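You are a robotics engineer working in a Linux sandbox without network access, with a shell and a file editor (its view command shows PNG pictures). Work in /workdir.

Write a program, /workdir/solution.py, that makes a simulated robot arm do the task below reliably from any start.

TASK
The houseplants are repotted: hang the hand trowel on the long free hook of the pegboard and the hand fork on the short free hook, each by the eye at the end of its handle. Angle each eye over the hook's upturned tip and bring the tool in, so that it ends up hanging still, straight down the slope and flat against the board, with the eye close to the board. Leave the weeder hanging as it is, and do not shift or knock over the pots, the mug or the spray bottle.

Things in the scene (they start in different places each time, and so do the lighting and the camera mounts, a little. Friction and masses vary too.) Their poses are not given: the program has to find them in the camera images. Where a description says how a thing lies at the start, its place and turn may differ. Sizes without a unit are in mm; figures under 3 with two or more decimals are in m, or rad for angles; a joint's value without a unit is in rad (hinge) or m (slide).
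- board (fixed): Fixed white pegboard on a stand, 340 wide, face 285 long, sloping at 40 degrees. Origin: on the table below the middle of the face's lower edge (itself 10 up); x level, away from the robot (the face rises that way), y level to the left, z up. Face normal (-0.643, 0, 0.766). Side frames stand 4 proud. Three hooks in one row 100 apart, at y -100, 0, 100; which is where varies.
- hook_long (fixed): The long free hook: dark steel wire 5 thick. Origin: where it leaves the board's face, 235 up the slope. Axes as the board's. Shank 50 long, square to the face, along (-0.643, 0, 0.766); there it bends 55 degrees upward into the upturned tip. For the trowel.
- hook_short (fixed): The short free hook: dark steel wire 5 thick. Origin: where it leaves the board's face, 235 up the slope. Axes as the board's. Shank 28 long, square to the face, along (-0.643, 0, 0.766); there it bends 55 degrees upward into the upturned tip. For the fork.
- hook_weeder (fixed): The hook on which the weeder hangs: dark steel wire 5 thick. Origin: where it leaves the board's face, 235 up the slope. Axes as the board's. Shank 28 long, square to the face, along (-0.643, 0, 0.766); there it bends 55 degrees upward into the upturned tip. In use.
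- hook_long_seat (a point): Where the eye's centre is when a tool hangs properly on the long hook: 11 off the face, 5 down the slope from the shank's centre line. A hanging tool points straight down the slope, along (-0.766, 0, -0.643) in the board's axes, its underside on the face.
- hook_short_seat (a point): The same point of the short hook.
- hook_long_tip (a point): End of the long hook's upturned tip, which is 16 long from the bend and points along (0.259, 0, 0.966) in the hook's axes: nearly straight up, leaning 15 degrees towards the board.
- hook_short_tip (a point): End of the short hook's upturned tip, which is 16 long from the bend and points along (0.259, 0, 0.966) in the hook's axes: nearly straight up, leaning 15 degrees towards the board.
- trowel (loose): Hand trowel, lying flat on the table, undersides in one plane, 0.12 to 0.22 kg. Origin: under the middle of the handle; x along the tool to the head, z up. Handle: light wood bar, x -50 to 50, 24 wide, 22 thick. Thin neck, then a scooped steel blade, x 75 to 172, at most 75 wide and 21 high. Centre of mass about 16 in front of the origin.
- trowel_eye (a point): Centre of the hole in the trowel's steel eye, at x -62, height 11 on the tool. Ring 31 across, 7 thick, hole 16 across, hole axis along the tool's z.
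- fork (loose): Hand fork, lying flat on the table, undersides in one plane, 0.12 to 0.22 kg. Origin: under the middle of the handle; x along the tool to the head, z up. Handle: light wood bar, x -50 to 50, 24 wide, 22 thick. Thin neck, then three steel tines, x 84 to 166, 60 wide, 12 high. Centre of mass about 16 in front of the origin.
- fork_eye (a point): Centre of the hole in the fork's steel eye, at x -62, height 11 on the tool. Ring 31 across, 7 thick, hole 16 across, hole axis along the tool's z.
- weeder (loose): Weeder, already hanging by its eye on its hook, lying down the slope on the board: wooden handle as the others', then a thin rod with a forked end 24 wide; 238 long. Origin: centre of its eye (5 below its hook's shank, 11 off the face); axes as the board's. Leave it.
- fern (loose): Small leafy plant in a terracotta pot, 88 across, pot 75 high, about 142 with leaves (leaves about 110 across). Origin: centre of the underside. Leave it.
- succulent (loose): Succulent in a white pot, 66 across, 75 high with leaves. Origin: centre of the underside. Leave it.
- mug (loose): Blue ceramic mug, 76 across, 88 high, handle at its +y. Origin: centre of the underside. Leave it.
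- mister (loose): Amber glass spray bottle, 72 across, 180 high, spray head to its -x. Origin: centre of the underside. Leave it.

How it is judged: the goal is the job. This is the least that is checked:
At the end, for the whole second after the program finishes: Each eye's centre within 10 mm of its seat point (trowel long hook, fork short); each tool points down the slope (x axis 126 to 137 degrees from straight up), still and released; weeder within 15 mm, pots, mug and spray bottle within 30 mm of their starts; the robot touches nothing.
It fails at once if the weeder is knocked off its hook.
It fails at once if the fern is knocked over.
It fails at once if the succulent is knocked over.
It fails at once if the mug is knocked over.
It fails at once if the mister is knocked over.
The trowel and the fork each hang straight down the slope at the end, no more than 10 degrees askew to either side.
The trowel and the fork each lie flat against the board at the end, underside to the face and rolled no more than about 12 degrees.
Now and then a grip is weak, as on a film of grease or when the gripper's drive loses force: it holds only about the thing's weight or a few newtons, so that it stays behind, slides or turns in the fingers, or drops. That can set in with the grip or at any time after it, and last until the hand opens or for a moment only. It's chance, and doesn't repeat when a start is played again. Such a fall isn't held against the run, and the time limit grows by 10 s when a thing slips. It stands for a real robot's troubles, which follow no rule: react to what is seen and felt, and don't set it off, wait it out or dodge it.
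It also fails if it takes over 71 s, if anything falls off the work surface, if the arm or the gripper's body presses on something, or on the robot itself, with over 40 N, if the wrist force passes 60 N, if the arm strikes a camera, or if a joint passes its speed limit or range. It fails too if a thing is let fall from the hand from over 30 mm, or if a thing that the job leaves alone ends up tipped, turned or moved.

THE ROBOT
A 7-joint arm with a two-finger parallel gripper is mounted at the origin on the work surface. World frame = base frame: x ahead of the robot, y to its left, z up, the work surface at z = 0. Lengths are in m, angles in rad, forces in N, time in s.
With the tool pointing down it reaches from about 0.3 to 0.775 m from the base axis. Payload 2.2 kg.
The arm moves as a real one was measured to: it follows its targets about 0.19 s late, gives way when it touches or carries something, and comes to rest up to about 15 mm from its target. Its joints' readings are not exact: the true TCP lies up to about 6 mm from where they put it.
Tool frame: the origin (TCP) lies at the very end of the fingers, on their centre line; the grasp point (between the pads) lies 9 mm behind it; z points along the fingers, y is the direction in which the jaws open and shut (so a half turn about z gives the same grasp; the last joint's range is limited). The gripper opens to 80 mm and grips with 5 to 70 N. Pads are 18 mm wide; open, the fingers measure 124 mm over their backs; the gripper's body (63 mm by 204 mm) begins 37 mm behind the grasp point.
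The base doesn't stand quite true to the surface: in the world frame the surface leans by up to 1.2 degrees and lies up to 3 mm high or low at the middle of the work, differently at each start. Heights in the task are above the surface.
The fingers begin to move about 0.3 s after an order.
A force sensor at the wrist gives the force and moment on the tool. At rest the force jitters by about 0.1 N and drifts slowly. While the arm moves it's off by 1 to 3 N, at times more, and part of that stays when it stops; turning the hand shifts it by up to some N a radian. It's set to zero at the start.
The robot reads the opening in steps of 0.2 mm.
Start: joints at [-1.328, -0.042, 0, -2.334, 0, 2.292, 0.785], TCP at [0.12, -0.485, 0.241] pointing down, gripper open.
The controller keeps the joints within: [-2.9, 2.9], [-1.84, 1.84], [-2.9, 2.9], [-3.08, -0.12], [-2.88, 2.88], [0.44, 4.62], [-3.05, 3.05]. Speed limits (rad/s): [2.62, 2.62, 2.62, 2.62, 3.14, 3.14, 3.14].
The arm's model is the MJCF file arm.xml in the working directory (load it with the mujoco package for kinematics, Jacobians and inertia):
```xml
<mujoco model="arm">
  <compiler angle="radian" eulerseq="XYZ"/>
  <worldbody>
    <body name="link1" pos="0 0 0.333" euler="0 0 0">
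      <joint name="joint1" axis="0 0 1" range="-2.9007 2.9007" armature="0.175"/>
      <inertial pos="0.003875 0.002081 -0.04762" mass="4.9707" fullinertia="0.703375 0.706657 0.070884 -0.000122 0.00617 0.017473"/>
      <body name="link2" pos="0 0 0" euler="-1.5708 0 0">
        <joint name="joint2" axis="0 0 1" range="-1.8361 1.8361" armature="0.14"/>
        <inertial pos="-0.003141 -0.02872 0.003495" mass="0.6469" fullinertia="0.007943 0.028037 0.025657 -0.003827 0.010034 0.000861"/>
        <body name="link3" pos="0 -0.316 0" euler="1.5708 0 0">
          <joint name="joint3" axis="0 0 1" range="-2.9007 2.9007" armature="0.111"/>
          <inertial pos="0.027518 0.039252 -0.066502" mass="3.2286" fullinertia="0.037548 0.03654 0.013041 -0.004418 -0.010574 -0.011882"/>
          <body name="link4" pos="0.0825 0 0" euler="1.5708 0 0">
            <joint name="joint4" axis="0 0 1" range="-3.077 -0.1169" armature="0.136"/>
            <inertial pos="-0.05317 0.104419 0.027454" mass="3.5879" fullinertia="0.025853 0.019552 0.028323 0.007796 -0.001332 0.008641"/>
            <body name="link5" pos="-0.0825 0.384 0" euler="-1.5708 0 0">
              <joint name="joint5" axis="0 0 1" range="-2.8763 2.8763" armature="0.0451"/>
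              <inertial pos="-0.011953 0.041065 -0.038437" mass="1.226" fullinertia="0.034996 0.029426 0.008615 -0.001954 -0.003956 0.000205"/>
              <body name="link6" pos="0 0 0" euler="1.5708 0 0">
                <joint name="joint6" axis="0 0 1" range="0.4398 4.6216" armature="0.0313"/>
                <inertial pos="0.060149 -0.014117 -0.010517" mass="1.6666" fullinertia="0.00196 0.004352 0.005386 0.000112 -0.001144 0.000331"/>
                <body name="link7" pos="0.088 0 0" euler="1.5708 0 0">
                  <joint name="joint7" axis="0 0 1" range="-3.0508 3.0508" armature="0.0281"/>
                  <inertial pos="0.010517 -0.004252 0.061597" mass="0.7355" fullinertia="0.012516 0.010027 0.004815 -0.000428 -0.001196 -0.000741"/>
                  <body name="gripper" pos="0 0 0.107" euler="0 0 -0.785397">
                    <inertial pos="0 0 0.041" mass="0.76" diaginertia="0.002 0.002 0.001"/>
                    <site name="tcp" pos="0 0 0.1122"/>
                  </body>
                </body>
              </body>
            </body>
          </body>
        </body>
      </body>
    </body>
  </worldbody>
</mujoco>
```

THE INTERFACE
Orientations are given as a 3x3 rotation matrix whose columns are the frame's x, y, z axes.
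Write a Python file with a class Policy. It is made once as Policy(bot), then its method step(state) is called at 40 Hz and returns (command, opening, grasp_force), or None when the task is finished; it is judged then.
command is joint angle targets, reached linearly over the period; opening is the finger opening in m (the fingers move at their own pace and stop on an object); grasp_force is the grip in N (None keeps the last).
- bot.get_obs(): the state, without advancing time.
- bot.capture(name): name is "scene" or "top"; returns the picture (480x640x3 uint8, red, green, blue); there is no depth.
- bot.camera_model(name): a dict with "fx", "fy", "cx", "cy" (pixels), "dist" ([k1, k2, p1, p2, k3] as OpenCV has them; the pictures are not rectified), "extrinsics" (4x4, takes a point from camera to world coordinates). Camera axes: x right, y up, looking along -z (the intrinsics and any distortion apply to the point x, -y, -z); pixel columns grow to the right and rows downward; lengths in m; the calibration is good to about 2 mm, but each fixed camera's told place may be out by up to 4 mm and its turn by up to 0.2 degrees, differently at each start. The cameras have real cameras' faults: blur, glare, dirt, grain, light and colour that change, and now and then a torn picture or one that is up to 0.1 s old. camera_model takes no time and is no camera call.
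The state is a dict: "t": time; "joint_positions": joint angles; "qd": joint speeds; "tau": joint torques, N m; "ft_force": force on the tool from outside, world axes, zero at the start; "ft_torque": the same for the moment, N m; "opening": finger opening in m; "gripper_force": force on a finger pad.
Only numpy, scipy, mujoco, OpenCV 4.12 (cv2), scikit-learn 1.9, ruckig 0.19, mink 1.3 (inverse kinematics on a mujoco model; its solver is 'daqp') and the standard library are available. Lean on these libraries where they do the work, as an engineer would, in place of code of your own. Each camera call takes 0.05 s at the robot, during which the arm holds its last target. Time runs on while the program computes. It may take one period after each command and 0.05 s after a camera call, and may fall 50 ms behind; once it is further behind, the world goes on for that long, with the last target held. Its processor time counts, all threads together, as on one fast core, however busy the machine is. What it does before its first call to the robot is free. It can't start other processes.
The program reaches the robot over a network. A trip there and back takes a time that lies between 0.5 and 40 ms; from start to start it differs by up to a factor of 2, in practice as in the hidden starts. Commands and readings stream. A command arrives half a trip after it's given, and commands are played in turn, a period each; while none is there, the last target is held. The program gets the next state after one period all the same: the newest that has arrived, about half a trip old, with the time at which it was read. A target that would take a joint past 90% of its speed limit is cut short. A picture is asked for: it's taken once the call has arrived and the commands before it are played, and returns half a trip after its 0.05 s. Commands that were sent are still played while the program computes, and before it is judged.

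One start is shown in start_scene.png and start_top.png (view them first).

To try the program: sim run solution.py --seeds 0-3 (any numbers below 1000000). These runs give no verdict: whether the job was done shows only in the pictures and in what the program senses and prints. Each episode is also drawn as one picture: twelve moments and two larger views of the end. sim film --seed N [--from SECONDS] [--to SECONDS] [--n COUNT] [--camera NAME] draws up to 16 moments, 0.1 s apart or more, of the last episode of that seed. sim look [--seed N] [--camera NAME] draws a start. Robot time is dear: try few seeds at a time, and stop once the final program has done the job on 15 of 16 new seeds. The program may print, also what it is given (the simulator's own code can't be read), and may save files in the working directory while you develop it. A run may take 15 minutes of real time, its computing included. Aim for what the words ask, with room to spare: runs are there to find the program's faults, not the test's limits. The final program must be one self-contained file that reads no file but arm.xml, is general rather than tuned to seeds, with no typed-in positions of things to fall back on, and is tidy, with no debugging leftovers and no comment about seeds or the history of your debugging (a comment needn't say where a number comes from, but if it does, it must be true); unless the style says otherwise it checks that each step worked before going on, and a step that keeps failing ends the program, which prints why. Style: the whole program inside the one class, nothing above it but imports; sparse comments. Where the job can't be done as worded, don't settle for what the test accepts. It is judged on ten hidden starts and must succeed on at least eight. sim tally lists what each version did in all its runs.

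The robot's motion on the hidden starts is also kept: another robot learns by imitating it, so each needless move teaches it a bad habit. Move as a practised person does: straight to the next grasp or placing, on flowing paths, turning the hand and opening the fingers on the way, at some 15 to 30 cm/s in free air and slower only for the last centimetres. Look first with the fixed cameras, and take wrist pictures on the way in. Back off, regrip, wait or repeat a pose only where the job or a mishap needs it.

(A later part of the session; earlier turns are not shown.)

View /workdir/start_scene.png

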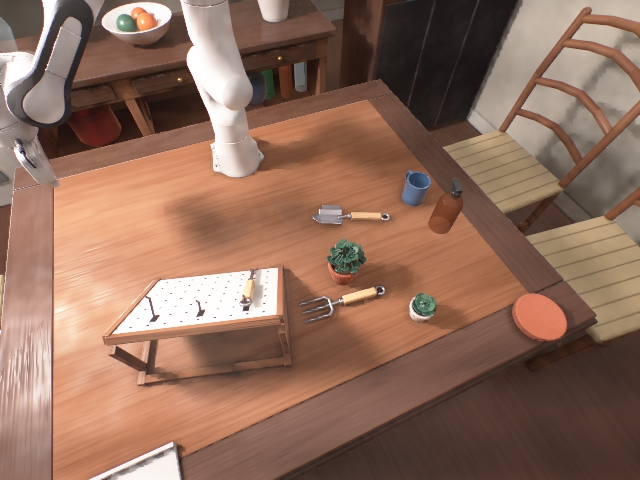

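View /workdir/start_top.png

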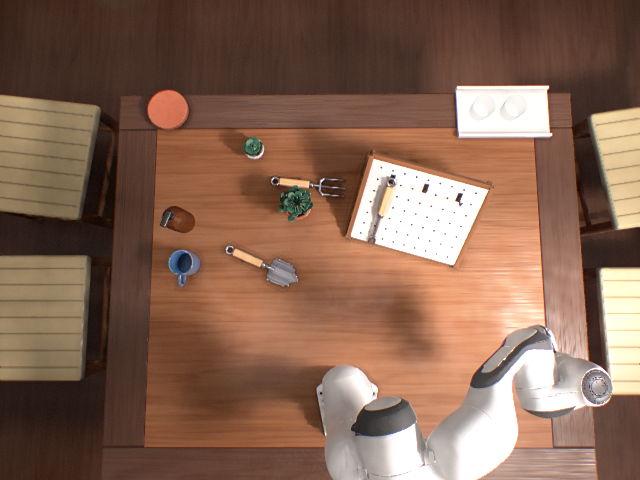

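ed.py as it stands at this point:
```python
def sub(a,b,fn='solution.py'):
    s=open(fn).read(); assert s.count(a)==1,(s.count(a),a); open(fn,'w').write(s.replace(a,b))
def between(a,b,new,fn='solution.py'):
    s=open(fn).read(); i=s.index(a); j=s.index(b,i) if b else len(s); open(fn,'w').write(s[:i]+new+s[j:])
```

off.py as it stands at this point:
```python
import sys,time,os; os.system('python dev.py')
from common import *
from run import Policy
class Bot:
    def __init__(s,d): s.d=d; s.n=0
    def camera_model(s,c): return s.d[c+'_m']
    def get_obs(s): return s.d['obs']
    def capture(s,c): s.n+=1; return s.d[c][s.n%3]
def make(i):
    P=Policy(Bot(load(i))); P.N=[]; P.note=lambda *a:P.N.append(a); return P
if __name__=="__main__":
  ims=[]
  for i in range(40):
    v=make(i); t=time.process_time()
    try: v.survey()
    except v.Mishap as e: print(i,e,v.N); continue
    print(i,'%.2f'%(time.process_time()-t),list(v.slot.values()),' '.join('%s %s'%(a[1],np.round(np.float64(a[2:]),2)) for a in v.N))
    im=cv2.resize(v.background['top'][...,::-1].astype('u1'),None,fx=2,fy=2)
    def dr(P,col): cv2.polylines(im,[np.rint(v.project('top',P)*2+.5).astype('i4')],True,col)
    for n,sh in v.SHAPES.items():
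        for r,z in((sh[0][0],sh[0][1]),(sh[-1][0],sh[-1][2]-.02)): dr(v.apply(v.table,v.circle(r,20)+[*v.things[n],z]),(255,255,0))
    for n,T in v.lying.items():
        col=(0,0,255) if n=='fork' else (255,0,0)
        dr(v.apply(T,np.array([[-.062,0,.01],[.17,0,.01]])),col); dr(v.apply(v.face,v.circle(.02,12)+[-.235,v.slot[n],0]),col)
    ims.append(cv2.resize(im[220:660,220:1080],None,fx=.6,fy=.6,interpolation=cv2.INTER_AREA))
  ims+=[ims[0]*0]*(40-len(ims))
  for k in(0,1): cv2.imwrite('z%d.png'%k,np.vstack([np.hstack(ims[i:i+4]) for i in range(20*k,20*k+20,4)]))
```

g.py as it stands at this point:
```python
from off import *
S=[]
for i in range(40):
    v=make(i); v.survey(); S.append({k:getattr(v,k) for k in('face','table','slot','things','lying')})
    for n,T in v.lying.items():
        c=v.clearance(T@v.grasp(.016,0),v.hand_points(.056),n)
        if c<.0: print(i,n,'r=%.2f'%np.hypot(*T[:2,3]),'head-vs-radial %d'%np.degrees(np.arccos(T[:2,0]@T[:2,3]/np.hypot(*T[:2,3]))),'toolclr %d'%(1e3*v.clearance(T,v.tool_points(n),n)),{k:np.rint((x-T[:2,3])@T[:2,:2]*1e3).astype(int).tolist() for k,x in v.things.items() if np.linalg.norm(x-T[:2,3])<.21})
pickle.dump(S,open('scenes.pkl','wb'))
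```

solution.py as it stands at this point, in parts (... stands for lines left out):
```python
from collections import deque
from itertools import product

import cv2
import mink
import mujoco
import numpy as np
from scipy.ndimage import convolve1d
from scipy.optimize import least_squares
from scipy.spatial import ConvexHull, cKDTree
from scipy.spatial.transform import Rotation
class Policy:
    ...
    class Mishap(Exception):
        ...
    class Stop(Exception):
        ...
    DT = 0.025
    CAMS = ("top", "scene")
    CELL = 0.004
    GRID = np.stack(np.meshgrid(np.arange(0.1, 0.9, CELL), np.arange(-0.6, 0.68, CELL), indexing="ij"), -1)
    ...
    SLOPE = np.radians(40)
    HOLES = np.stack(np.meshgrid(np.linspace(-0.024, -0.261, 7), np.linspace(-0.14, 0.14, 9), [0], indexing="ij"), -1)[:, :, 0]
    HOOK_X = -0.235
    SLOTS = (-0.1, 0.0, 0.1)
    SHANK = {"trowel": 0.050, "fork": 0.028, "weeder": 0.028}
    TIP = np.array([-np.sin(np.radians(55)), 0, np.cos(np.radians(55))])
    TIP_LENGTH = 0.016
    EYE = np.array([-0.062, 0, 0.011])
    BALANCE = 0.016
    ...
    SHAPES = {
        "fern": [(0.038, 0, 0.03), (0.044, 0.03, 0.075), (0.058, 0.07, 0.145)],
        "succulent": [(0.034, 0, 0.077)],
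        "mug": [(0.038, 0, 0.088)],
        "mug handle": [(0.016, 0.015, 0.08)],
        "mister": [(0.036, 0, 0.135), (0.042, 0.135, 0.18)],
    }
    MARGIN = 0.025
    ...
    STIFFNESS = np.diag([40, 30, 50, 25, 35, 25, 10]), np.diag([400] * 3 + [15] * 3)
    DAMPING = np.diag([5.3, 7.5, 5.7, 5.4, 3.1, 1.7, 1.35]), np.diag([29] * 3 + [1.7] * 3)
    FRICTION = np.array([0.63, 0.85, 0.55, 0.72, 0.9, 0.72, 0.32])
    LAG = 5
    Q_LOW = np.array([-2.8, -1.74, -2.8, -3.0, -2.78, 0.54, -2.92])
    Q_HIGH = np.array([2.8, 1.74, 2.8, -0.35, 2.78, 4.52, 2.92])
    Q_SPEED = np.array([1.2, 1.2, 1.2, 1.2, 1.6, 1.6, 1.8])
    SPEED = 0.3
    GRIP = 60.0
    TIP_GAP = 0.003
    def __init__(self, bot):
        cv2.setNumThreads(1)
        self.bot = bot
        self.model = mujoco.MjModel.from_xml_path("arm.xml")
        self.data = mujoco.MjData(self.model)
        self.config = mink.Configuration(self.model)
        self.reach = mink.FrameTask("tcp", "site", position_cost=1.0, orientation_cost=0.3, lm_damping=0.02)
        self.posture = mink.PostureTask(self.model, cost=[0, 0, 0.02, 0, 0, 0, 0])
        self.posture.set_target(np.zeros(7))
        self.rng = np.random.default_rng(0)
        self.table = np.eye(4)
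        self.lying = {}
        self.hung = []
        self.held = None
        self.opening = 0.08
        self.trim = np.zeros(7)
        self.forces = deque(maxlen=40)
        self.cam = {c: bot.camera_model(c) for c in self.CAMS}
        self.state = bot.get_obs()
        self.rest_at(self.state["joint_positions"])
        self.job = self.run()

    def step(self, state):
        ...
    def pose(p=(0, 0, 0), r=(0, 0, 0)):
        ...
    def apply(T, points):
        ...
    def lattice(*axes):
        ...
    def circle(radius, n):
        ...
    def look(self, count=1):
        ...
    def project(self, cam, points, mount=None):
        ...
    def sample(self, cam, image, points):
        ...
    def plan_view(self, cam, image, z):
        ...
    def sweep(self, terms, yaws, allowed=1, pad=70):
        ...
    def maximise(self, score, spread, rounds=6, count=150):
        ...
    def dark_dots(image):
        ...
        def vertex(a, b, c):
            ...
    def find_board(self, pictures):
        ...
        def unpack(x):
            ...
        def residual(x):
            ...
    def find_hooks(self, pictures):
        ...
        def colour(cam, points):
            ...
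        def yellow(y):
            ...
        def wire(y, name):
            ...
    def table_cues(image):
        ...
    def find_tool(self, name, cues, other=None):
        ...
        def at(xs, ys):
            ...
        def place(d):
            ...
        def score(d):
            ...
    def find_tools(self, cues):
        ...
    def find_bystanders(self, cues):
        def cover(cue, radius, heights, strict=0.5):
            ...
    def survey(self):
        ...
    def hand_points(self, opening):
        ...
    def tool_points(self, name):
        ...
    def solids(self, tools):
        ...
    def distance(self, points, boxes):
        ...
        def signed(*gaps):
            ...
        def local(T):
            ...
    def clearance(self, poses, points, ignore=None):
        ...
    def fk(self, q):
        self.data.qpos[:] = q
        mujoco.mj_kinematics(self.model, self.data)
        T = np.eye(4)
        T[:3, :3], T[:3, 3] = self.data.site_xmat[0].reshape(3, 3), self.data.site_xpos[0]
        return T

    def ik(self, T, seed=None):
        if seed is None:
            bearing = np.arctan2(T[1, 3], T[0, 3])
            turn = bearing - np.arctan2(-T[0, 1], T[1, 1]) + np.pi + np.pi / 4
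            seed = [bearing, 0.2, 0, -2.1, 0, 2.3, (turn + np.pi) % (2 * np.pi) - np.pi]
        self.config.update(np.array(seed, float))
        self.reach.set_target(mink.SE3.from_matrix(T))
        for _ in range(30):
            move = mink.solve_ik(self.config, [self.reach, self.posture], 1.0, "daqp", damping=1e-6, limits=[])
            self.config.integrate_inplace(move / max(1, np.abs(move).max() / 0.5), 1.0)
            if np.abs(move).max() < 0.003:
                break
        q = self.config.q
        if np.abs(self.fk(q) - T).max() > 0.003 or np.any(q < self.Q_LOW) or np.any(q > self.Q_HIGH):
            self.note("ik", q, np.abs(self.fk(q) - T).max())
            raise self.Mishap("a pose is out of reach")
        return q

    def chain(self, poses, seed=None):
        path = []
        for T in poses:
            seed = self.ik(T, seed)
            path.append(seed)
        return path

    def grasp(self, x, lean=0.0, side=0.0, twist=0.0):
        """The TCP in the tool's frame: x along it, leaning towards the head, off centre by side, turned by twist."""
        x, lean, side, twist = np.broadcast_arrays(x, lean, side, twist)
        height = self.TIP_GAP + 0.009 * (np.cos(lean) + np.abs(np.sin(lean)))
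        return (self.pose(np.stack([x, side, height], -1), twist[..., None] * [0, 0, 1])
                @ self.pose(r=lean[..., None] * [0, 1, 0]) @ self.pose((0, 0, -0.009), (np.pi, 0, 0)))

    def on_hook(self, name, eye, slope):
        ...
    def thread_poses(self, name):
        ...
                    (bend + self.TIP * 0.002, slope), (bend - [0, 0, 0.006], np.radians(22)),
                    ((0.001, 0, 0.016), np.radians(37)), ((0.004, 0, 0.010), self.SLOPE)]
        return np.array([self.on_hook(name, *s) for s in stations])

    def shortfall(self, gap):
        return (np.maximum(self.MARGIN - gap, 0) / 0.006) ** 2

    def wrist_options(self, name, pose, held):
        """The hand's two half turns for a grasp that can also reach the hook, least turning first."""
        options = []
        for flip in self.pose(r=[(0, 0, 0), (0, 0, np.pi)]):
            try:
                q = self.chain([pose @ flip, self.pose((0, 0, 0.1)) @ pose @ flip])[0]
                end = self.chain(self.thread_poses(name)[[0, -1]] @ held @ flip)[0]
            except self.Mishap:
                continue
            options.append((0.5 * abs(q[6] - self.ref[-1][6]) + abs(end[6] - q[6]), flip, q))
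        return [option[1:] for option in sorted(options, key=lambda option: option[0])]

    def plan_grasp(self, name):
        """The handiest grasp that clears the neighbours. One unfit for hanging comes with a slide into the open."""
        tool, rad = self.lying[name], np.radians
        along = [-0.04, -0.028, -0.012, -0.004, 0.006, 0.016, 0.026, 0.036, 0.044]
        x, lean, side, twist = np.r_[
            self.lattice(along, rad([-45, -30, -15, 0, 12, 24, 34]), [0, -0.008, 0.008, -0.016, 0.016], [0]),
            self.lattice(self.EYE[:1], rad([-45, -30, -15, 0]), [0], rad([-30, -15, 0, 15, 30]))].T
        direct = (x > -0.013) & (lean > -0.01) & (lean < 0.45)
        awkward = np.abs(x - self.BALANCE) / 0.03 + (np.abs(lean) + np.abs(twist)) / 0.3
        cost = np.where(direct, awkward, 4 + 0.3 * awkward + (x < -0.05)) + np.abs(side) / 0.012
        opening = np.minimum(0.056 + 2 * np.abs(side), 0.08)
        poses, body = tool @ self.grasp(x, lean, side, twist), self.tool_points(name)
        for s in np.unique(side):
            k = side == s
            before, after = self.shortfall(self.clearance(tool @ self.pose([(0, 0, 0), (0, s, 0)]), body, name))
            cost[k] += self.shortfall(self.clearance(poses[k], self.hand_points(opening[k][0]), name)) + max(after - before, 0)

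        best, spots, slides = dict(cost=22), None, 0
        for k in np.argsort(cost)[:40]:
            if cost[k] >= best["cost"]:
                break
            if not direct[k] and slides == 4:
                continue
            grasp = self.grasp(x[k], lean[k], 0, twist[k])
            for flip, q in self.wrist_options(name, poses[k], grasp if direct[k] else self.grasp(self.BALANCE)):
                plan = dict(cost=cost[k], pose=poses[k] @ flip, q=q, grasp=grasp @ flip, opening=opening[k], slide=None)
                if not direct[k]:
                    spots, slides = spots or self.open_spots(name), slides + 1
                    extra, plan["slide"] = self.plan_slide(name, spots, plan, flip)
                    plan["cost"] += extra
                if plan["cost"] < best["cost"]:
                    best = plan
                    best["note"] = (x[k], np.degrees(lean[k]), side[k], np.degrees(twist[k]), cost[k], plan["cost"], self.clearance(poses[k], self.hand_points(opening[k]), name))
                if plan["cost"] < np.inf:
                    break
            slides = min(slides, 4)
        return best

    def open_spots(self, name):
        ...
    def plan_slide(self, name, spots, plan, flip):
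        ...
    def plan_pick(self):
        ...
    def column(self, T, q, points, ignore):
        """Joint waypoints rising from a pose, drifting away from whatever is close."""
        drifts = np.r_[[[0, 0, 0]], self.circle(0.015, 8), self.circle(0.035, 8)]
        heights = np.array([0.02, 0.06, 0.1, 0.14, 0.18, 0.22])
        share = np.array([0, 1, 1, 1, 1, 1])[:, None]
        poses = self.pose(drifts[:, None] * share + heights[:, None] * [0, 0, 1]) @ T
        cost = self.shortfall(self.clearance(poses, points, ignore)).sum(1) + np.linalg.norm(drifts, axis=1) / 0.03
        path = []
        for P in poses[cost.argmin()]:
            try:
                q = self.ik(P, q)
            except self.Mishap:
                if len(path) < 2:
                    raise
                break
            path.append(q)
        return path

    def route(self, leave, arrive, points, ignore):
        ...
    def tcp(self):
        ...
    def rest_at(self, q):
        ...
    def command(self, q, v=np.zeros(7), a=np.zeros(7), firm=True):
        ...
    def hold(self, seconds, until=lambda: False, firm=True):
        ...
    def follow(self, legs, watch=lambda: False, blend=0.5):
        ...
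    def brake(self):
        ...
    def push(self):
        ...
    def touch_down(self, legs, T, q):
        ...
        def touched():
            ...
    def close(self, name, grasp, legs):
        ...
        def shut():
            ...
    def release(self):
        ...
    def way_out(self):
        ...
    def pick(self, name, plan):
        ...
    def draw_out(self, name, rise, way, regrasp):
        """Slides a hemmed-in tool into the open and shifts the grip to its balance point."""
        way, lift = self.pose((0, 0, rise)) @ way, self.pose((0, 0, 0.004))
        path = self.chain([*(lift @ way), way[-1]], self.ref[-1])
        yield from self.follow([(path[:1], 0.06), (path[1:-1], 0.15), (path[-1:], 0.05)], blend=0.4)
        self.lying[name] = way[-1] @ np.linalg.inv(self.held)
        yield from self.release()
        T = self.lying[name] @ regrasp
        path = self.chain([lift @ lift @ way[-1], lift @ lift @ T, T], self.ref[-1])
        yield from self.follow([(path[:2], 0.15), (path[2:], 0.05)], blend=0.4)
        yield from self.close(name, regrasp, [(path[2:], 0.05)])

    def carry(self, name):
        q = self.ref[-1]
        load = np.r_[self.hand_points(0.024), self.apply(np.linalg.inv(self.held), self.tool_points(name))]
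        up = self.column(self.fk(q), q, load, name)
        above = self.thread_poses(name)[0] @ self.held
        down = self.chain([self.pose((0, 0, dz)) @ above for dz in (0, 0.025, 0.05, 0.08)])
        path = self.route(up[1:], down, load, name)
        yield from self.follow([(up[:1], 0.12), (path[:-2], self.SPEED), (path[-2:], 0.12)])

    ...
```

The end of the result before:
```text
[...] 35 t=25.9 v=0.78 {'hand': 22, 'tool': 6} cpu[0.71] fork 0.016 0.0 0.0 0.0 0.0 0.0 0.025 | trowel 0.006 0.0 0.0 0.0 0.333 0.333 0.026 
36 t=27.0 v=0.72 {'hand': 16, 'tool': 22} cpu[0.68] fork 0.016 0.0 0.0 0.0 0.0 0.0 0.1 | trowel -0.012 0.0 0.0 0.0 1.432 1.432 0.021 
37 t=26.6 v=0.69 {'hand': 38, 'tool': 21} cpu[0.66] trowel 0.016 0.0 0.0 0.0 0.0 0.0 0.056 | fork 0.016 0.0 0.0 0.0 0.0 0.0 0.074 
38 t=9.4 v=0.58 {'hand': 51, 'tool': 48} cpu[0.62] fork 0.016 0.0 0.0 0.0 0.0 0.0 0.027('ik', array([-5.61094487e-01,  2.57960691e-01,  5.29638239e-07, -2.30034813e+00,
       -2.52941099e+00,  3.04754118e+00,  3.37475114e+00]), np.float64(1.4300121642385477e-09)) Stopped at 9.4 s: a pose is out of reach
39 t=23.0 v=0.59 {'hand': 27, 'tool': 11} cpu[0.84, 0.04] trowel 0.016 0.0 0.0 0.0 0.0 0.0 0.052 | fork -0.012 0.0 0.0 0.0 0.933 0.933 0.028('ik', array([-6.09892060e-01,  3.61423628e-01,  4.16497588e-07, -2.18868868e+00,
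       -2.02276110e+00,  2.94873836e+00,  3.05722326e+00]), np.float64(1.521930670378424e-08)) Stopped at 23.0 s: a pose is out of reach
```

```bash
cd /workdir; python - <<'E'
from ed import *
between('    def ik(self','    def chain','''    def ik(self, T, seed=None):
        fresh = seed is None
        if fresh:
            bearing = np.arctan2(T[1, 3], T[0, 3])
            seed = [bearing, 0.2, 0, -2.1, 0, 2.3, bearing - np.arctan2(T[0, 1], -T[1, 1]) + np.pi / 4]
        self.config.update(np.array(seed, float))
        self.reach.set_target(mink.SE3.from_matrix(T))
        for _ in range(30):
            move = mink.solve_ik(self.config, [self.reach, self.posture], 1.0, "daqp", damping=4e-6, limits=[])
            self.config.integrate_inplace(move / max(1, np.abs(move).max() / 0.4), 1.0)
            if np.abs(move).max() < 0.004:
                break
        q = self.config.q
        if fresh:
            q[6] = (q[6] + np.pi) % (2 * np.pi) - np.pi
        if np.abs(self.fk(q) - T).max() > 0.002 or np.any(q < self.Q_LOW) or np.any(q > self.Q_HIGH):
            self.note("ik", q, np.abs(self.fk(q) - T).max())
            raise self.Mishap("a pose is out of reach")
        return q

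''')
sub('cost=[0, 0, 0.02, 0, 0, 0, 0]','cost=[0, 0, 0.003, 0, 0.004, 0, 0]')
E
cat > g.py <<'E'
from off import *
import mink
np.set_printoptions(precision=2,suppress=True,linewidth=200)
S=pickle.load(open('scenes.pkl','rb')); v=make(0)
for w3,w5 in((.003,.002),(.003,.003),(.003,.005),(.002,.006),(.001,.006)):
  v.posture=mink.PostureTask(v.model,cost=[0,0,w3,0,w5,0,0]); v.posture.set_target(np.zeros(7))
  for x,l in((.016,0),(.044,.42)):
    tr=[];mx=[];sv=[];f=0;t=time.process_time()
    for s in S:
        v.__dict__.update(s)
        for n in('trowel','fork'):
            P=v.thread_poses(n)@v.grasp(x,l); P=np.r_[[v.pose((0,0,.08))@P[0]],P,[v.pose((-.02,0,.1))@P[-1]]]
            try: Q=np.array(v.chain(P))
            except v.Mishap: f+=1; continue
            tr.append(abs(np.diff(Q[1:-1],axis=0)).sum(0)); mx.append(abs(Q).max(0))
    print(w3,w5,l,'fail',f,'travel max',np.max(tr,0),'mean',np.mean(tr,0),'q',np.max(mx,0),'%.3f'%((time.process_time()-t)/80))
E
python g.py
```

```text
0.003 0.002 0 fail 14 travel max [0.72 0.47 0.7  0.37 2.25 0.96 2.1 ] mean [0.25 0.34 0.23 0.15 0.87 0.76 0.75] q [1.46 0.7  1.05 2.72 2.39 3.74 2.91] 0.003
0.003 0.002 0.42 fail 28 travel max [1.21 0.98 1.03 0.35 1.18 1.08 1.17] mean [0.19 0.44 0.15 0.14 0.64 0.69 0.7 ] q [1.13 0.81 0.95 2.94 2.77 4.5  2.88] 0.004
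0.003 0.003 0 fail 13 travel max [0.88 0.57 0.86 0.33 2.19 0.96 1.99] mean [0.38 0.38 0.36 0.14 0.56 0.83 0.43] q [1.77 0.76 1.32 2.72 2.33 3.74 2.9 ] 0.004
0.003 0.003 0.42 fail 34 travel max [0.77 0.79 0.77 0.3  1.12 0.96 1.18] mean [0.28 0.46 0.25 0.15 0.54 0.7  0.6 ] q [0.96 0.81 0.55 2.86 2.77 4.47 2.83] 0.004
0.003 0.005 0 fail 8 travel max [0.98 0.57 1.05 0.16 1.04 0.95 0.76] mean [0.4  0.4  0.38 0.13 0.25 0.85 0.13] q [2.   0.75 1.52 2.76 0.83 3.73 2.91] 0.007
0.003 0.005 0.42 fail 43 travel max [1.66 1.33 1.67 0.3  1.11 0.96 1.28] mean [0.33 0.69 0.33 0.19 0.21 0.75 0.38] q [2.2  1.74 1.92 2.86 2.75 4.47 2.86] 0.006
0.002 0.006 0 fail 7 travel max [1.96 0.57 1.96 0.16 0.43 0.95 0.26] mean [0.41 0.4  0.4  0.13 0.13 0.85 0.09] q [2.   0.75 1.56 2.76 0.61 3.73 2.91] 0.006
0.002 0.006 0.42 fail 38 travel max [1.01 1.46 0.97 0.29 0.27 0.93 1.4 ] mean [0.31 0.84 0.29 0.2  0.09 0.73 0.5 ] q [2.64 1.73 2.15 2.87 1.08 4.46 2.67] 0.006
0.001 0.006 0 fail 8 travel max [2.88 0.57 2.88 0.16 0.47 0.98 0.43] mean [0.43 0.4  0.43 0.13 0.07 0.85 0.13] q [2.2  0.75 2.41 2.77 1.02 3.73 2.87] 0.007
0.001 0.006 0.42 fail 34 travel max [1.05 1.54 0.99 0.28 0.13 0.93 1.44] mean [0.42 0.91 0.4  0.19 0.05 0.72 0.61] q [2.75 1.74 2.23 2.88 1.08 4.42 2.83] 0.007
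```

```bash
cd /workdir; python - <<'E'
from ed import *
sub('''            move = mink.solve_ik(self.config, [self.reach, self.posture], 1.0,''','''            move = mink.solve_ik(self.config, [self.reach, self.posture] if fresh else [self.reach], 1.0,''')
E
cat > g.py <<'E'
from off import *
import mink
np.set_printoptions(precision=2,suppress=True,linewidth=200)
S=pickle.load(open('scenes.pkl','rb')); v=make(0)
for w3,w5 in((.003,.0005),(.003,.002),(.003,.003),(.003,.005)):
  v.posture=mink.PostureTask(v.model,cost=[0,0,w3,0,w5,0,0]); v.posture.set_target(np.zeros(7))
  for x,l in((.016,0),(.044,.21),(.044,.42)):
    tr=[];mx=[];sv=[];f=[0,0];t=time.process_time()
    for s in S:
        v.__dict__.update(s)
        for n in('trowel','fork'):
          for k in(0,1):
            P=v.thread_poses(n)@v.grasp(x,l)@v.pose(r=(0,0,np.pi*k)); P=np.r_[P,[v.pose((-.02,0,.1))@P[-1]]]
            try: Q=np.array(v.chain(P))
            except v.Mishap: f[k]+=1; continue
            tr.append(abs(np.diff(Q[:-1],axis=0)).sum(0)); mx.append(abs(Q).max(0))
    print(w3,w5,l,'fail',f,'travel max',np.max(tr,0),'mean',np.mean(tr,0),'q',np.max(mx,0),'%.3f'%((time.process_time()-t)/160))
E
python g.py
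```

```text
0.003 0.0005 0 fail [23, 12] travel max [1.1  0.89 1.27 0.41 2.39 1.09 2.28] mean [0.52 0.45 0.59 0.16 0.61 0.82 0.68] q [1.94 0.97 1.64 2.73 2.53 3.9  2.91] 0.002
0.003 0.0005 0.21 fail [27, 36] travel max [1.09 1.09 1.36 0.31 2.27 1.01 2.25] mean [0.45 0.49 0.52 0.17 1.16 0.68 1.09] q [1.76 1.18 1.38 2.82 2.78 4.13 2.91] 0.004
0.003 0.0005 0.42 fail [9, 29] travel max [0.78 0.82 0.94 0.33 1.08 0.96 1.12] mean [0.16 0.51 0.17 0.17 0.57 0.76 0.52] q [2.77 1.29 2.33 2.92 2.77 4.48 2.9 ] 0.003
0.003 0.002 0 fail [23, 11] travel max [1.1  0.89 1.28 0.41 2.39 1.09 2.28] mean [0.51 0.45 0.59 0.15 0.6  0.82 0.67] q [1.95 0.96 1.64 2.73 2.53 3.9  2.9 ] 0.002
0.003 0.002 0.21 fail [29, 34] travel max [1.68 1.21 1.83 0.31 2.27 1.08 2.24] mean [0.45 0.55 0.51 0.17 1.07 0.71 0.98] q [2.02 1.36 2.05 2.92 2.78 4.14 2.89] 0.002
0.003 0.002 0.42 fail [10, 29] travel max [1.41 0.93 1.48 0.3  1.08 0.96 1.17] mean [0.15 0.51 0.17 0.17 0.5  0.75 0.51] q [2.78 1.13 2.43 2.95 2.77 4.47 2.64] 0.004
0.003 0.003 0 fail [23, 11] travel max [1.1  0.89 1.28 0.41 2.4  1.09 2.28] mean [0.5  0.45 0.57 0.15 0.58 0.82 0.65] q [1.95 0.93 1.64 2.73 2.52 3.9  2.9 ] 0.004
0.003 0.003 0.21 fail [27, 32] travel max [1.71 1.13 1.84 0.3  2.5  1.04 2.27] mean [0.43 0.57 0.49 0.17 0.99 0.73 0.93] q [2.21 1.38 2.2  2.95 2.78 4.13 2.9 ] 0.004
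0.003 0.003 0.42 fail [13, 29] travel max [1.36 0.85 1.47 0.3  1.13 0.96 1.27] mean [0.15 0.51 0.17 0.17 0.46 0.75 0.5 ] q [2.69 1.09 2.46 2.96 2.77 4.47 2.63] 0.004
0.003 0.005 0 fail [22, 10] travel max [1.11 0.89 1.29 0.41 2.4  1.09 2.27] mean [0.47 0.46 0.54 0.15 0.53 0.83 0.6 ] q [1.96 0.97 1.64 2.72 2.51 3.9  2.9 ] 0.004
0.003 0.005 0.21 fail [23, 20] travel max [1.96 1.12 1.99 0.29 2.5  1.03 2.22] mean [0.38 0.59 0.41 0.15 0.64 0.78 0.59] q [2.76 1.18 2.39 2.95 2.78 4.15 2.9 ] 0.004
0.003 0.005 0.42 fail [17, 20] travel max [1.33 0.82 1.46 0.29 1.   0.98 1.1 ] mean [0.17 0.58 0.2  0.18 0.36 0.75 0.38] q [2.71 1.33 2.45 2.96 2.76 4.48 2.86] 0.003
```

```bash
cd /workdir; python - <<'E'
from ed import *
between('    def ik(self','    def grasp(self','''    def ik(self, T, seed=None, elbow=None):
        """Joints for a pose. Joint 3 stays near elbow, or near the seed's; the rest of the freedom keeps joint 5 small."""
        fresh = seed is None
        if fresh:
            bearing, swing = np.arctan2(T[1, 3], T[0, 3]), elbow or 0
            tilt = T[:2, 2] @ [np.cos(bearing), np.sin(bearing)]
            seed = [bearing - swing, 0.2, swing, -2.3, 0, 2.5 + tilt, bearing - np.arctan2(T[0, 1], -T[1, 1]) + np.pi / 4]
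        self.config.update(np.array(seed, float))
        self.posture.set_target(np.eye(7)[2] * (seed[2] if elbow is None else elbow))
        self.reach.set_target(mink.SE3.from_matrix(T))
        for _ in range(30):
            move = mink.solve_ik(self.config, [self.reach, self.posture], 1.0, "daqp", damping=4e-6, limits=[])
            self.config.integrate_inplace(move / max(1, np.abs(move).max() / 0.4), 1.0)
            if np.abs(move).max() < 0.004:
                break
        q = self.config.q
        if fresh:
            q[6] = (q[6] + np.pi) % (2 * np.pi) - np.pi
        if np.abs(self.fk(q) - T).max() > 0.002 or np.any(q < self.Q_LOW) or np.any(q > self.Q_HIGH):
            self.note("ik", q, np.abs(self.fk(q) - T).max())
            raise self.Mishap("a pose is out of reach")
        return q

    def chain(self, poses, seed=None, elbow=None):
        if elbow is None:
            elbow = 0 if seed is None else seed[2]
        path = []
        for T in poses:
            seed = self.ik(T, seed, elbow)
            path.append(seed)
        return path

''')
E
cat > g.py <<'E'
from off import *
import mink
np.set_printoptions(precision=2,suppress=True,linewidth=200)
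S=pickle.load(open('scenes.pkl','rb')); v=make(0)
v.Q_LOW=v.Q_LOW.copy();v.Q_HIGH=v.Q_HIGH.copy();v.Q_LOW[6]=-9;v.Q_HIGH[6]=9
for w3,w5 in((.003,.001),(.003,.002),(.003,.003),(.003,.005)):
  v.posture=mink.PostureTask(v.model,cost=[0,0,w3,0,w5,0,0])
  for x,l in((.016,0),(.044,.21),(.044,.42)):
    tr=[];mx=[];f=0;t=time.process_time();es=[]
    for s in S:
        v.__dict__.update(s)
        for n in('trowel','fork'):
            P=v.thread_poses(n)@v.grasp(x,l); o=[]
            for e in(0,-.4,.4,-.8,.8,-1.2,1.2):
                try: Q=np.array(v.chain(P[::-1],None,e))
                except v.Mishap: continue
                o.append((abs(np.diff(Q,axis=0)).sum()+.2*abs(e),e,Q))
            if not o: f+=1; continue
            _,e,Q=min(o,key=lambda a:a[0]); es.append(e)
            tr.append(abs(np.diff(Q,axis=0)).sum(0)); mx.append(abs(Q).max(0))
    print(w3,w5,l,'fail',f,'travel max',np.max(tr,0),'mean',np.mean(tr,0),'q',np.max(mx,0),'%.2f %.3f'%(np.mean(np.abs(es)),(time.process_time()-t)/80))
E
python g.py
```

```text
0.003 0.001 0 fail 0 travel max [0.25 0.96 0.28 0.4  0.89 1.15 0.69] mean [0.08 0.37 0.08 0.15 0.39 0.76 0.32] q [1.58 1.32 1.5  2.71 1.81 4.49 3.6 ] 0.49 0.047
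0.003 0.001 0.21 fail 0 travel max [1.71 1.31 1.41 0.48 1.73 1.31 1.44] mean [0.23 0.59 0.21 0.22 0.87 0.73 0.66] q [2.24 1.49 1.65 2.89 2.25 4.52 4.34] 0.69 0.047
0.003 0.001 0.42 fail 0 travel max [0.38 0.86 0.43 0.36 1.03 1.01 0.85] mean [0.13 0.66 0.08 0.24 0.41 0.79 0.41] q [2.1  1.3  1.31 2.92 1.54 4.51 3.81] 0.30 0.041
0.003 0.002 0 fail 0 travel max [0.28 0.82 0.32 0.16 0.58 1.08 0.46] mean [0.12 0.4  0.13 0.13 0.24 0.84 0.24] q [1.55 0.75 1.13 2.73 0.7  3.74 3.54] 0.43 0.041
0.003 0.002 0.21 fail 0 travel max [1.74 1.05 1.49 0.27 1.5  1.29 1.25] mean [0.41 0.64 0.38 0.15 0.44 0.86 0.5 ] q [2.38 1.06 1.75 2.89 0.95 4.37 3.48] 0.59 0.032
0.003 0.002 0.42 fail 0 travel max [0.54 0.83 0.54 0.36 0.86 0.98 0.84] mean [0.19 0.68 0.17 0.22 0.28 0.77 0.38] q [2.11 1.32 1.45 2.92 1.3  4.5  3.82] 0.30 0.026
0.003 0.003 0 fail 0 travel max [1.2  0.59 1.15 0.16 0.73 1.08 0.7 ] mean [0.18 0.4  0.18 0.13 0.18 0.84 0.19] q [2.14 0.75 1.88 2.74 0.66 3.73 3.49] 0.41 0.027
0.003 0.003 0.21 fail 0 travel max [1.81 1.02 1.61 0.24 1.36 1.28 0.96] mean [0.45 0.62 0.45 0.15 0.31 0.85 0.38] q [2.39 1.05 1.88 2.89 0.85 4.35 3.47] 0.49 0.034
0.003 0.003 0.42 fail 0 travel max [0.63 0.93 0.67 0.34 0.77 0.99 0.82] mean [0.25 0.67 0.25 0.22 0.25 0.78 0.31] q [2.23 1.33 1.53 2.92 1.18 4.5  3.66] 0.21 0.035
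0.003 0.005 0 fail 0 travel max [1.45 0.58 1.45 0.16 0.42 1.03 0.43] mean [0.24 0.4  0.23 0.13 0.11 0.84 0.14] q [2.25 0.75 2.   2.74 0.49 3.73 3.32] 0.37 0.023
0.003 0.005 0.21 fail 0 travel max [1.86 0.72 1.76 0.22 0.58 1.04 0.7 ] mean [0.5  0.59 0.51 0.15 0.22 0.84 0.27] q [2.67 1.05 2.35 2.91 0.53 4.14 3.33] 0.28 0.027
0.003 0.005 0.42 fail 0 travel max [1.03 1.02 1.11 0.33 0.83 0.96 1.08] mean [0.33 0.73 0.34 0.2  0.16 0.75 0.37] q [2.24 1.36 1.79 2.94 1.03 4.49 3.51] 0.20 0.034
```

```bash
cd /workdir; python - <<'E'
from ed import *
sub('0.003, 0, 0.004, 0, 0]','0.003, 0, 0.002, 0, 0]')
sub('        self.posture.set_target(np.zeros(7))\n','        self.elbows = {}\n')
sub('''    def grasp(self, x''','''    def trace(self, poses, seed, elbow=None):
        """Like chain, with waypoints in between so that the hand keeps to straight lines."""
        steps, last = [], self.fk(seed)
        for T in poses:
            shift, turn = T[:3, 3] - last[:3, 3], Rotation.from_matrix(last[:3, :3].T @ T[:3, :3]).as_rotvec()
            n = int(max(np.linalg.norm(shift) / 0.02, np.linalg.norm(turn) / 0.06)) + 1
            share = np.arange(1, n + 1)[:, None] / n
            steps.extend(self.pose(share * shift) @ last @ self.pose(r=share * turn))
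            last = T
        return self.chain(steps, seed, elbow)

    def grasp(self, x''')
between('    def wrist_options','    def plan_grasp','''    def best_elbow(self, name, x, lean):
        """Tilting onto the board takes the wrist through its singularity; finds the elbow swing that passes it with least travel."""
        if (name, x, lean) not in self.elbows:
            poses, options = self.thread_poses(name)[::-1] @ self.grasp(x, lean), [(np.inf, 0)]
            for elbow in (0, -0.4, 0.4, -0.8, 0.8, -1.2, 1.2):
                for flip in self.pose(r=[(0, 0, np.pi), (0, 0, 0)]):
                    with suppress(self.Mishap):
                        path = self.chain(poses @ flip, None, elbow)
                        options.append((np.abs(np.diff(path, axis=0)).sum() + 0.2 * abs(elbow), elbow))
                        break
            self.elbows[name, x, lean] = min(options)
        return self.elbows[name, x, lean]

    def wrist_options(self, name, pose, held, elbow):
        """The hand's half turns that reach both a grasp and the hook, least turning first, with the joints at each."""
        options = []
        for flip in self.pose(r=[(0, 0, 0), (0, 0, np.pi)]):
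            with suppress(self.Mishap):
                q = self.chain([pose @ flip, self.pose((0, 0, 0.1)) @ pose @ flip])[0]
                hook = self.chain(self.thread_poses(name)[::-1] @ held @ flip, None, elbow)
                if np.abs([q, *hook])[:, 6].max() < self.Q_HIGH[6] - 0.12:
                    options.append((0.5 * abs(q[6] - self.ref[-1][6]) + abs(hook[-1][6] - q[6]), flip, q, hook[-1]))
        return [option[1:] for option in sorted(options, key=lambda option: option[0])]

''')
between('            grasp = self.grasp(x[k], lean[k], 0, twist[k])','                if not direct[k]:\n                    spots','''            grasp, final = self.grasp(x[k], lean[k], 0, twist[k]), (x[k], lean[k]) if direct[k] else (self.BALANCE, 0)
            travel, elbow = self.best_elbow(name, *final)
            for flip, q, hover in self.wrist_options(name, poses[k], self.grasp(*final), elbow):
                plan = dict(cost=cost[k] + max(travel - 3.5, 0), pose=poses[k] @ flip, q=q, grasp=grasp @ flip,
                            opening=opening[k], hover=hover, elbow=elbow, slide=None)
''')
sub('            slides = min(slides, 4)\n','')
sub('slides == 4','slides >= 4')
sub('from itertools','from contextlib import suppress\nfrom itertools')
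between('        drifts = np.r_','        poses = self.pose(drifts','''        drifts = np.r_[[[0, 0, 0]], self.circle(0.015, 8), self.circle(0.035, 12), self.circle(0.055, 12)]
        heights = np.array([0.02, 0.055, 0.1, 0.14, 0.18, 0.22])
        share = np.array([0 if self.held is None else 0.4, 1, 1, 1, 1, 1])[:, None]
''')
between('        path = self.chain([*(lift @ way)','        self.lying[name] = way','''        path = self.trace([*(lift @ way), way[-1]], self.ref[-1])
        yield from self.follow([(path[:1], 0.06), (path[1:-1], 0.15), (path[-1:], 0.05)], blend=0.4)
''')
between('        path = self.chain([lift @ lift @ way','    def carry','''        path = self.trace([lift @ lift @ way[-1], lift @ lift @ T, T], self.ref[-1])
        yield from self.follow([(path[:-1], 0.15), (path[-1:], 0.05)], blend=0.4)
        yield from self.close(name, regrasp, [(path[-1:], 0.05)])

''')
sub('def carry(self, name):','def carry(self, name, plan):')
sub('for dz in (0, 0.025, 0.05, 0.08)])','for dz in (0, 0.025, 0.05, 0.08)], plan["hover"], plan["elbow"])')
sub('self.carry(name)','self.carry(name, plan)','tail.txt')
sub('self.hang(name)','self.hang(name, plan)','tail.txt');sub('def hang(self, name)','def hang(self, name, plan)','tail.txt')
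sub('''        path = self.chain(self.thread_poses(name)[1:] @ self.held, self.ref[-1])
        yield from self.follow([(path[:1], 0.06), (path[1:3], 0.035), (path[3:], 0.04)], blend=0.3)''','''        poses = self.thread_poses(name) @ self.held
        over = self.trace(poses[1:3], self.ref[-1], plan["elbow"])
        down = self.trace(poses[3:], over[-1], plan["elbow"])
        yield from self.follow([(over[:1], 0.06), (over[1:], 0.035), (down, 0.05)], blend=0.3)''','tail.txt')
E
export OMP_NUM_THREADS=1; python dry.py | grep .
```

```text
0 t=24.0 v=0.66 {'hand': 38, 'tool': 28} cpu[0.97, 0.04] trowel 0.016 0.0 0.0 0.0 0.0 0.0 0.041 | fork 0.016 0.0 0.0 0.0 0.0 0.0 0.047 
1 t=15.9 v=0.72 {'hand': 34, 'tool': 58} cpu[0.92, 0.03, 0.11] fork -0.062 0.0 0.0 15.0 6.042 6.442 0.026 | trowel -0.062 0.0 0.0 0.0 8.263 8.842 0.016 | 20 -0.031 Stopped at 15.9 s: no clear way was found
2 t=23.3 v=0.74 {'hand': 13, 'tool': 24} cpu[0.85, 0.04] trowel -0.012 0.0 0.0 0.0 0.933 0.933 0.028 | fork 0.044 0.0 -0.016 0.0 4.393 4.393 0.016 
3 t=26.1 v=0.56 {'hand': 15, 'tool': 17} cpu[0.97, 0.1] trowel 0.006 0.0 0.0 0.0 0.409 0.409 0.023 | fork -0.062 0.0 0.0 30.0 6.304 7.255 0.032 
4 t=26.2 v=0.59 {'hand': 18, 'tool': 34} cpu[1.01, 0.11] fork 0.016 0.0 0.0 0.0 0.0 0.0 0.037 | trowel -0.062 -30.0 0.0 -30.0 6.827 7.683 0.027 
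5 t=32.3 v=0.56 {'hand': 24, 'tool': 25} cpu[1.07, 0.19, 0.03] trowel -0.062 0.0 0.0 -30.0 6.304 7.304 0.028 | fork -0.062 0.0 0.0 -15.0 6.042 6.936 0.037 
6 t=24.4 v=0.77 {'hand': 23, 'tool': 20} cpu[0.89, 0.06] fork 0.036 0.0 0.0 0.0 0.721 0.721 0.024 | trowel -0.012 0.0 -0.008 0.0 1.6 1.6 0.025 
7 t=23.4 v=0.79 {'hand': 16, 'tool': 45} cpu[1.04, 0.06] fork 0.016 0.0 -0.016 0.0 1.333 1.333 0.028 | trowel 0.036 0.0 0.016 0.0 2.794 2.911 0.02 
8 t=27.7 v=0.63 {'hand': 23, 'tool': 24} cpu[1.19, 0.18] fork 0.016 0.0 0.0 0.0 0.0 0.0 0.027 | trowel -0.062 0.0 0.0 30.0 6.304 7.749 0.028 
9 t=13.5 v=0.88 {'hand': 17, 'tool': 37} cpu[1.25, 0.33] trowel 0.044 0.0 0.0 0.0 1.4 1.4 0.021 | fork -0.028 -45.0 0.0 0.0 5.225 5.974 0.035('ik', array([-0.93276508,  0.72263747,  0.70088015, -2.71240737, -0.66189483,
        3.63792117, -3.00290863]), np.float64(6.690595869207616e-05)) Stopped at 13.5 s: a pose is out of reach
10 t=28.5 v=0.73 {'hand': 18, 'tool': 19} cpu[0.99, 0.14] fork 0.016 0.0 0.0 0.0 0.0 0.0 0.07 | trowel -0.062 0.0 0.0 -15.0 6.042 6.738 0.034 
11 t=14.9 v=0.60 {'hand': 20, 'tool': 100} cpu[0.97] trowel -0.062 -15.0 0.0 -15.0 6.341 7.21 0.024('route', 1, 0) Stopped at 14.9 s: no grasp on the fork is clear and within reach
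12 t=16.2 v=0.64 {'hand': 24, 'tool': 24} cpu[1.07, 0.17] fork -0.04 0.0 0.0 0.0 4.56 5.109 0.027 | trowel -0.04 -45.0 0.0 0.0 5.345 6.985 0.027 | 20 -0.071 Stopped at 16.2 s: no clear way was found
13 t=23.4 v=0.63 {'hand': 20, 'tool': 3} cpu[0.94, 0.05] fork 0.016 0.0 0.0 0.0 0.0 0.0 0.066 | trowel -0.004 0.0 0.0 0.0 0.667 0.667 0.031 
14 t=25.6 v=0.56 {'hand': 19, 'tool': 8} cpu[0.86, 0.06] fork 0.044 0.0 0.0 0.0 0.933 0.933 0.026 | 12 -0.013 | trowel -0.012 0.0 0.0 0.0 0.933 0.933 0.027 
15 t=22.7 v=0.66 {'hand': 20, 'tool': 23} cpu[0.92, 0.04] fork 0.016 0.0 0.0 0.0 0.0 0.0 0.05 | trowel -0.012 0.0 0.016 0.0 2.616 2.616 0.021 
16 t=26.3 v=0.59 {'hand': 19, 'tool': 23} cpu[0.96, 0.08] fork 0.016 0.0 0.0 0.0 0.0 0.0 0.04 | trowel 0.044 12.0 0.0 0.0 2.051 2.051 0.021 
17 t=13.5 v=0.65 {'hand': 1, 'tool': 22} cpu[0.93, 0.11] fork 0.006 0.0 -0.016 0.0 16.124 16.124 0.002('ik', array([-0.94944715,  0.62541507,  0.74337344, -2.40405968,  0.05863159,
        3.50094946, -3.01731993]), np.float64(1.0976067045281868e-05)) Stopped at 13.5 s: no grasp on the trowel is clear and within reach
18 t=24.7 v=0.77 {'hand': 18, 'tool': 8} cpu[0.78, 0.05] fork -0.012 0.0 0.0 0.0 0.933 0.933 0.027 | trowel 0.044 24.0 0.0 0.0 2.814 2.814 0.021 | 12 -0.024 
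19 t=29.8 v=0.57 {'hand': 23, 'tool': 42} cpu[1.18, 0.14] trowel -0.04 -30.0 0.0 0.0 5.084 6.084 0.026 | fork -0.062 0.0 0.0 15.0 6.042 6.866 0.042 
20 t=28.1 v=0.88 {'hand': 19, 'tool': 22} cpu[0.95, 0.15] fork 0.044 24.0 -0.016 0.0 3.824 3.824 0.023 | 12 -0.024 | trowel -0.062 -15.0 0.0 30.0 6.725 7.75 0.023 
21 t=24.0 v=0.69 {'hand': 26, 'tool': 21} cpu[0.84, 0.05] trowel 0.016 0.0 0.0 0.0 0.0 0.0 0.027 | fork 0.016 0.0 0.0 0.0 0.0 0.0 0.046 
22 t=23.7 v=0.65 {'hand': 22, 'tool': 27} cpu[0.99, 0.03, 0.04] trowel 0.016 0.0 0.0 0.0 0.0 0.0 0.035 | fork 0.016 0.0 0.0 0.0 0.053 0.053 0.024 
23 t=10.1 v=0.73 {'hand': 90, 'tool': 21} cpu[1.01, 0.17] fork 0.016 0.0 0.0 0.0 0.0 0.0 0.028('ik', array([ 0.80603763,  0.77488222, -0.08407418, -1.76266179, -0.19993239,
        2.34262444, -3.02128917]), np.float64(9.705786922220572e-06)) Stopped at 10.1 s: no grasp on the trowel is clear and within reach
24 t=24.4 v=0.60 {'hand': 46, 'tool': 25} cpu[0.84, 0.05] trowel 0.016 0.0 0.0 0.0 0.0 0.0 0.049 | fork 0.016 0.0 0.0 0.0 0.0 0.0 0.1 
25 t=25.6 v=0.69 {'hand': 21, 'tool': 10} cpu[0.78, 0.04] fork 0.016 0.0 0.0 0.0 0.192 0.192 0.022 | trowel 0.016 0.0 0.0 0.0 0.331 0.331 0.022 
26 t=24.3 v=0.72 {'hand': 21, 'tool': 31} cpu[0.99, 0.11] fork -0.012 0.0 0.0 0.0 0.933 0.933 0.027 | trowel 0.036 24.0 0.0 0.0 2.063 2.476 0.025 | 12 -0.004 
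27 t=26.3 v=0.63 {'hand': 16, 'tool': 21} cpu[1.03, 0.05, 0.04] trowel 0.044 0.0 0.0 0.0 1.473 1.473 0.021 | fork 0.044 12.0 0.0 0.0 1.937 1.937 0.022 
28 t=24.1 v=0.66 {'hand': 22, 'tool': 22} cpu[0.82, 0.06] trowel 0.016 0.0 0.0 0.0 0.0 0.0 0.064 | fork -0.012 0.0 -0.008 0.0 1.751 1.751 0.023 
29 t=29.0 v=0.58 {'hand': 25, 'tool': 33} cpu[1.04, 0.2] trowel 0.016 0.0 0.0 0.0 0.0 0.0 0.05 | fork -0.04 0.0 0.0 0.0 4.56 5.56 0.028 
30 t=26.6 v=0.65 {'hand': 20, 'tool': 15} cpu[0.94, 0.18] trowel 0.044 12.0 0.0 0.0 1.632 1.752 0.025 | 12 -0.018 | fork -0.04 0.0 0.0 0.0 4.595 5.091 0.024 
31 t=24.2 v=0.58 {'hand': 21, 'tool': 16} cpu[0.94, 0.04] fork 0.026 0.0 0.0 0.0 0.333 0.333 0.027 | trowel 0.006 0.0 0.0 0.0 0.333 0.333 0.029 
32 t=23.5 v=0.58 {'hand': 33, 'tool': 12} cpu[0.94, 0.05] trowel 0.016 0.0 0.0 0.0 0.0 0.0 0.039 | fork 0.016 0.0 0.0 0.0 0.0 0.0 0.1 
33 t=25.3 v=0.65 {'hand': 24, 'tool': 19} cpu[0.87, 0.05] fork 0.016 0.0 0.0 0.0 0.0 0.0 0.068 | trowel 0.026 0.0 0.0 0.0 0.333 0.333 0.026 
34 t=23.1 v=0.70 {'hand': 36, 'tool': 22} cpu[0.83, 0.05] trowel 0.016 0.0 0.0 0.0 0.0 0.0 0.055 | fork 0.016 0.0 0.0 0.0 0.0 0.0 0.045 
35 t=24.5 v=0.64 {'hand': 15, 'tool': 13} cpu[0.77, 0.05] fork 0.016 0.0 0.0 0.0 0.0 0.0 0.025 | trowel 0.006 0.0 0.0 0.0 0.333 0.333 0.026 
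36 t=23.8 v=0.75 {'hand': 17, 'tool': 22} cpu[0.65, 0.04] fork 0.016 0.0 0.0 0.0 0.0 0.0 0.1 | trowel -0.012 0.0 0.0 0.0 1.432 1.432 0.021 
37 t=22.7 v=0.69 {'hand': 38, 'tool': 21} cpu[0.84, 0.05] trowel 0.016 0.0 0.0 0.0 0.0 0.0 0.056 | fork 0.016 0.0 0.0 0.0 0.0 0.0 0.074 
38 t=22.8 v=0.68 {'hand': 8, 'tool': -28} cpu[0.77, 0.05] trowel 0.016 0.0 0.0 0.0 0.0 0.0 0.037 | fork 0.016 0.0 0.0 0.0 0.0 0.0 0.058 
39 t=24.1 v=0.82 {'hand': 27, 'tool': 17} cpu[0.79, 0.04] trowel 0.016 0.0 0.0 0.0 0.0 0.0 0.052 | fork -0.012 0.0 0.0 0.0 0.933 0.933 0.028
```

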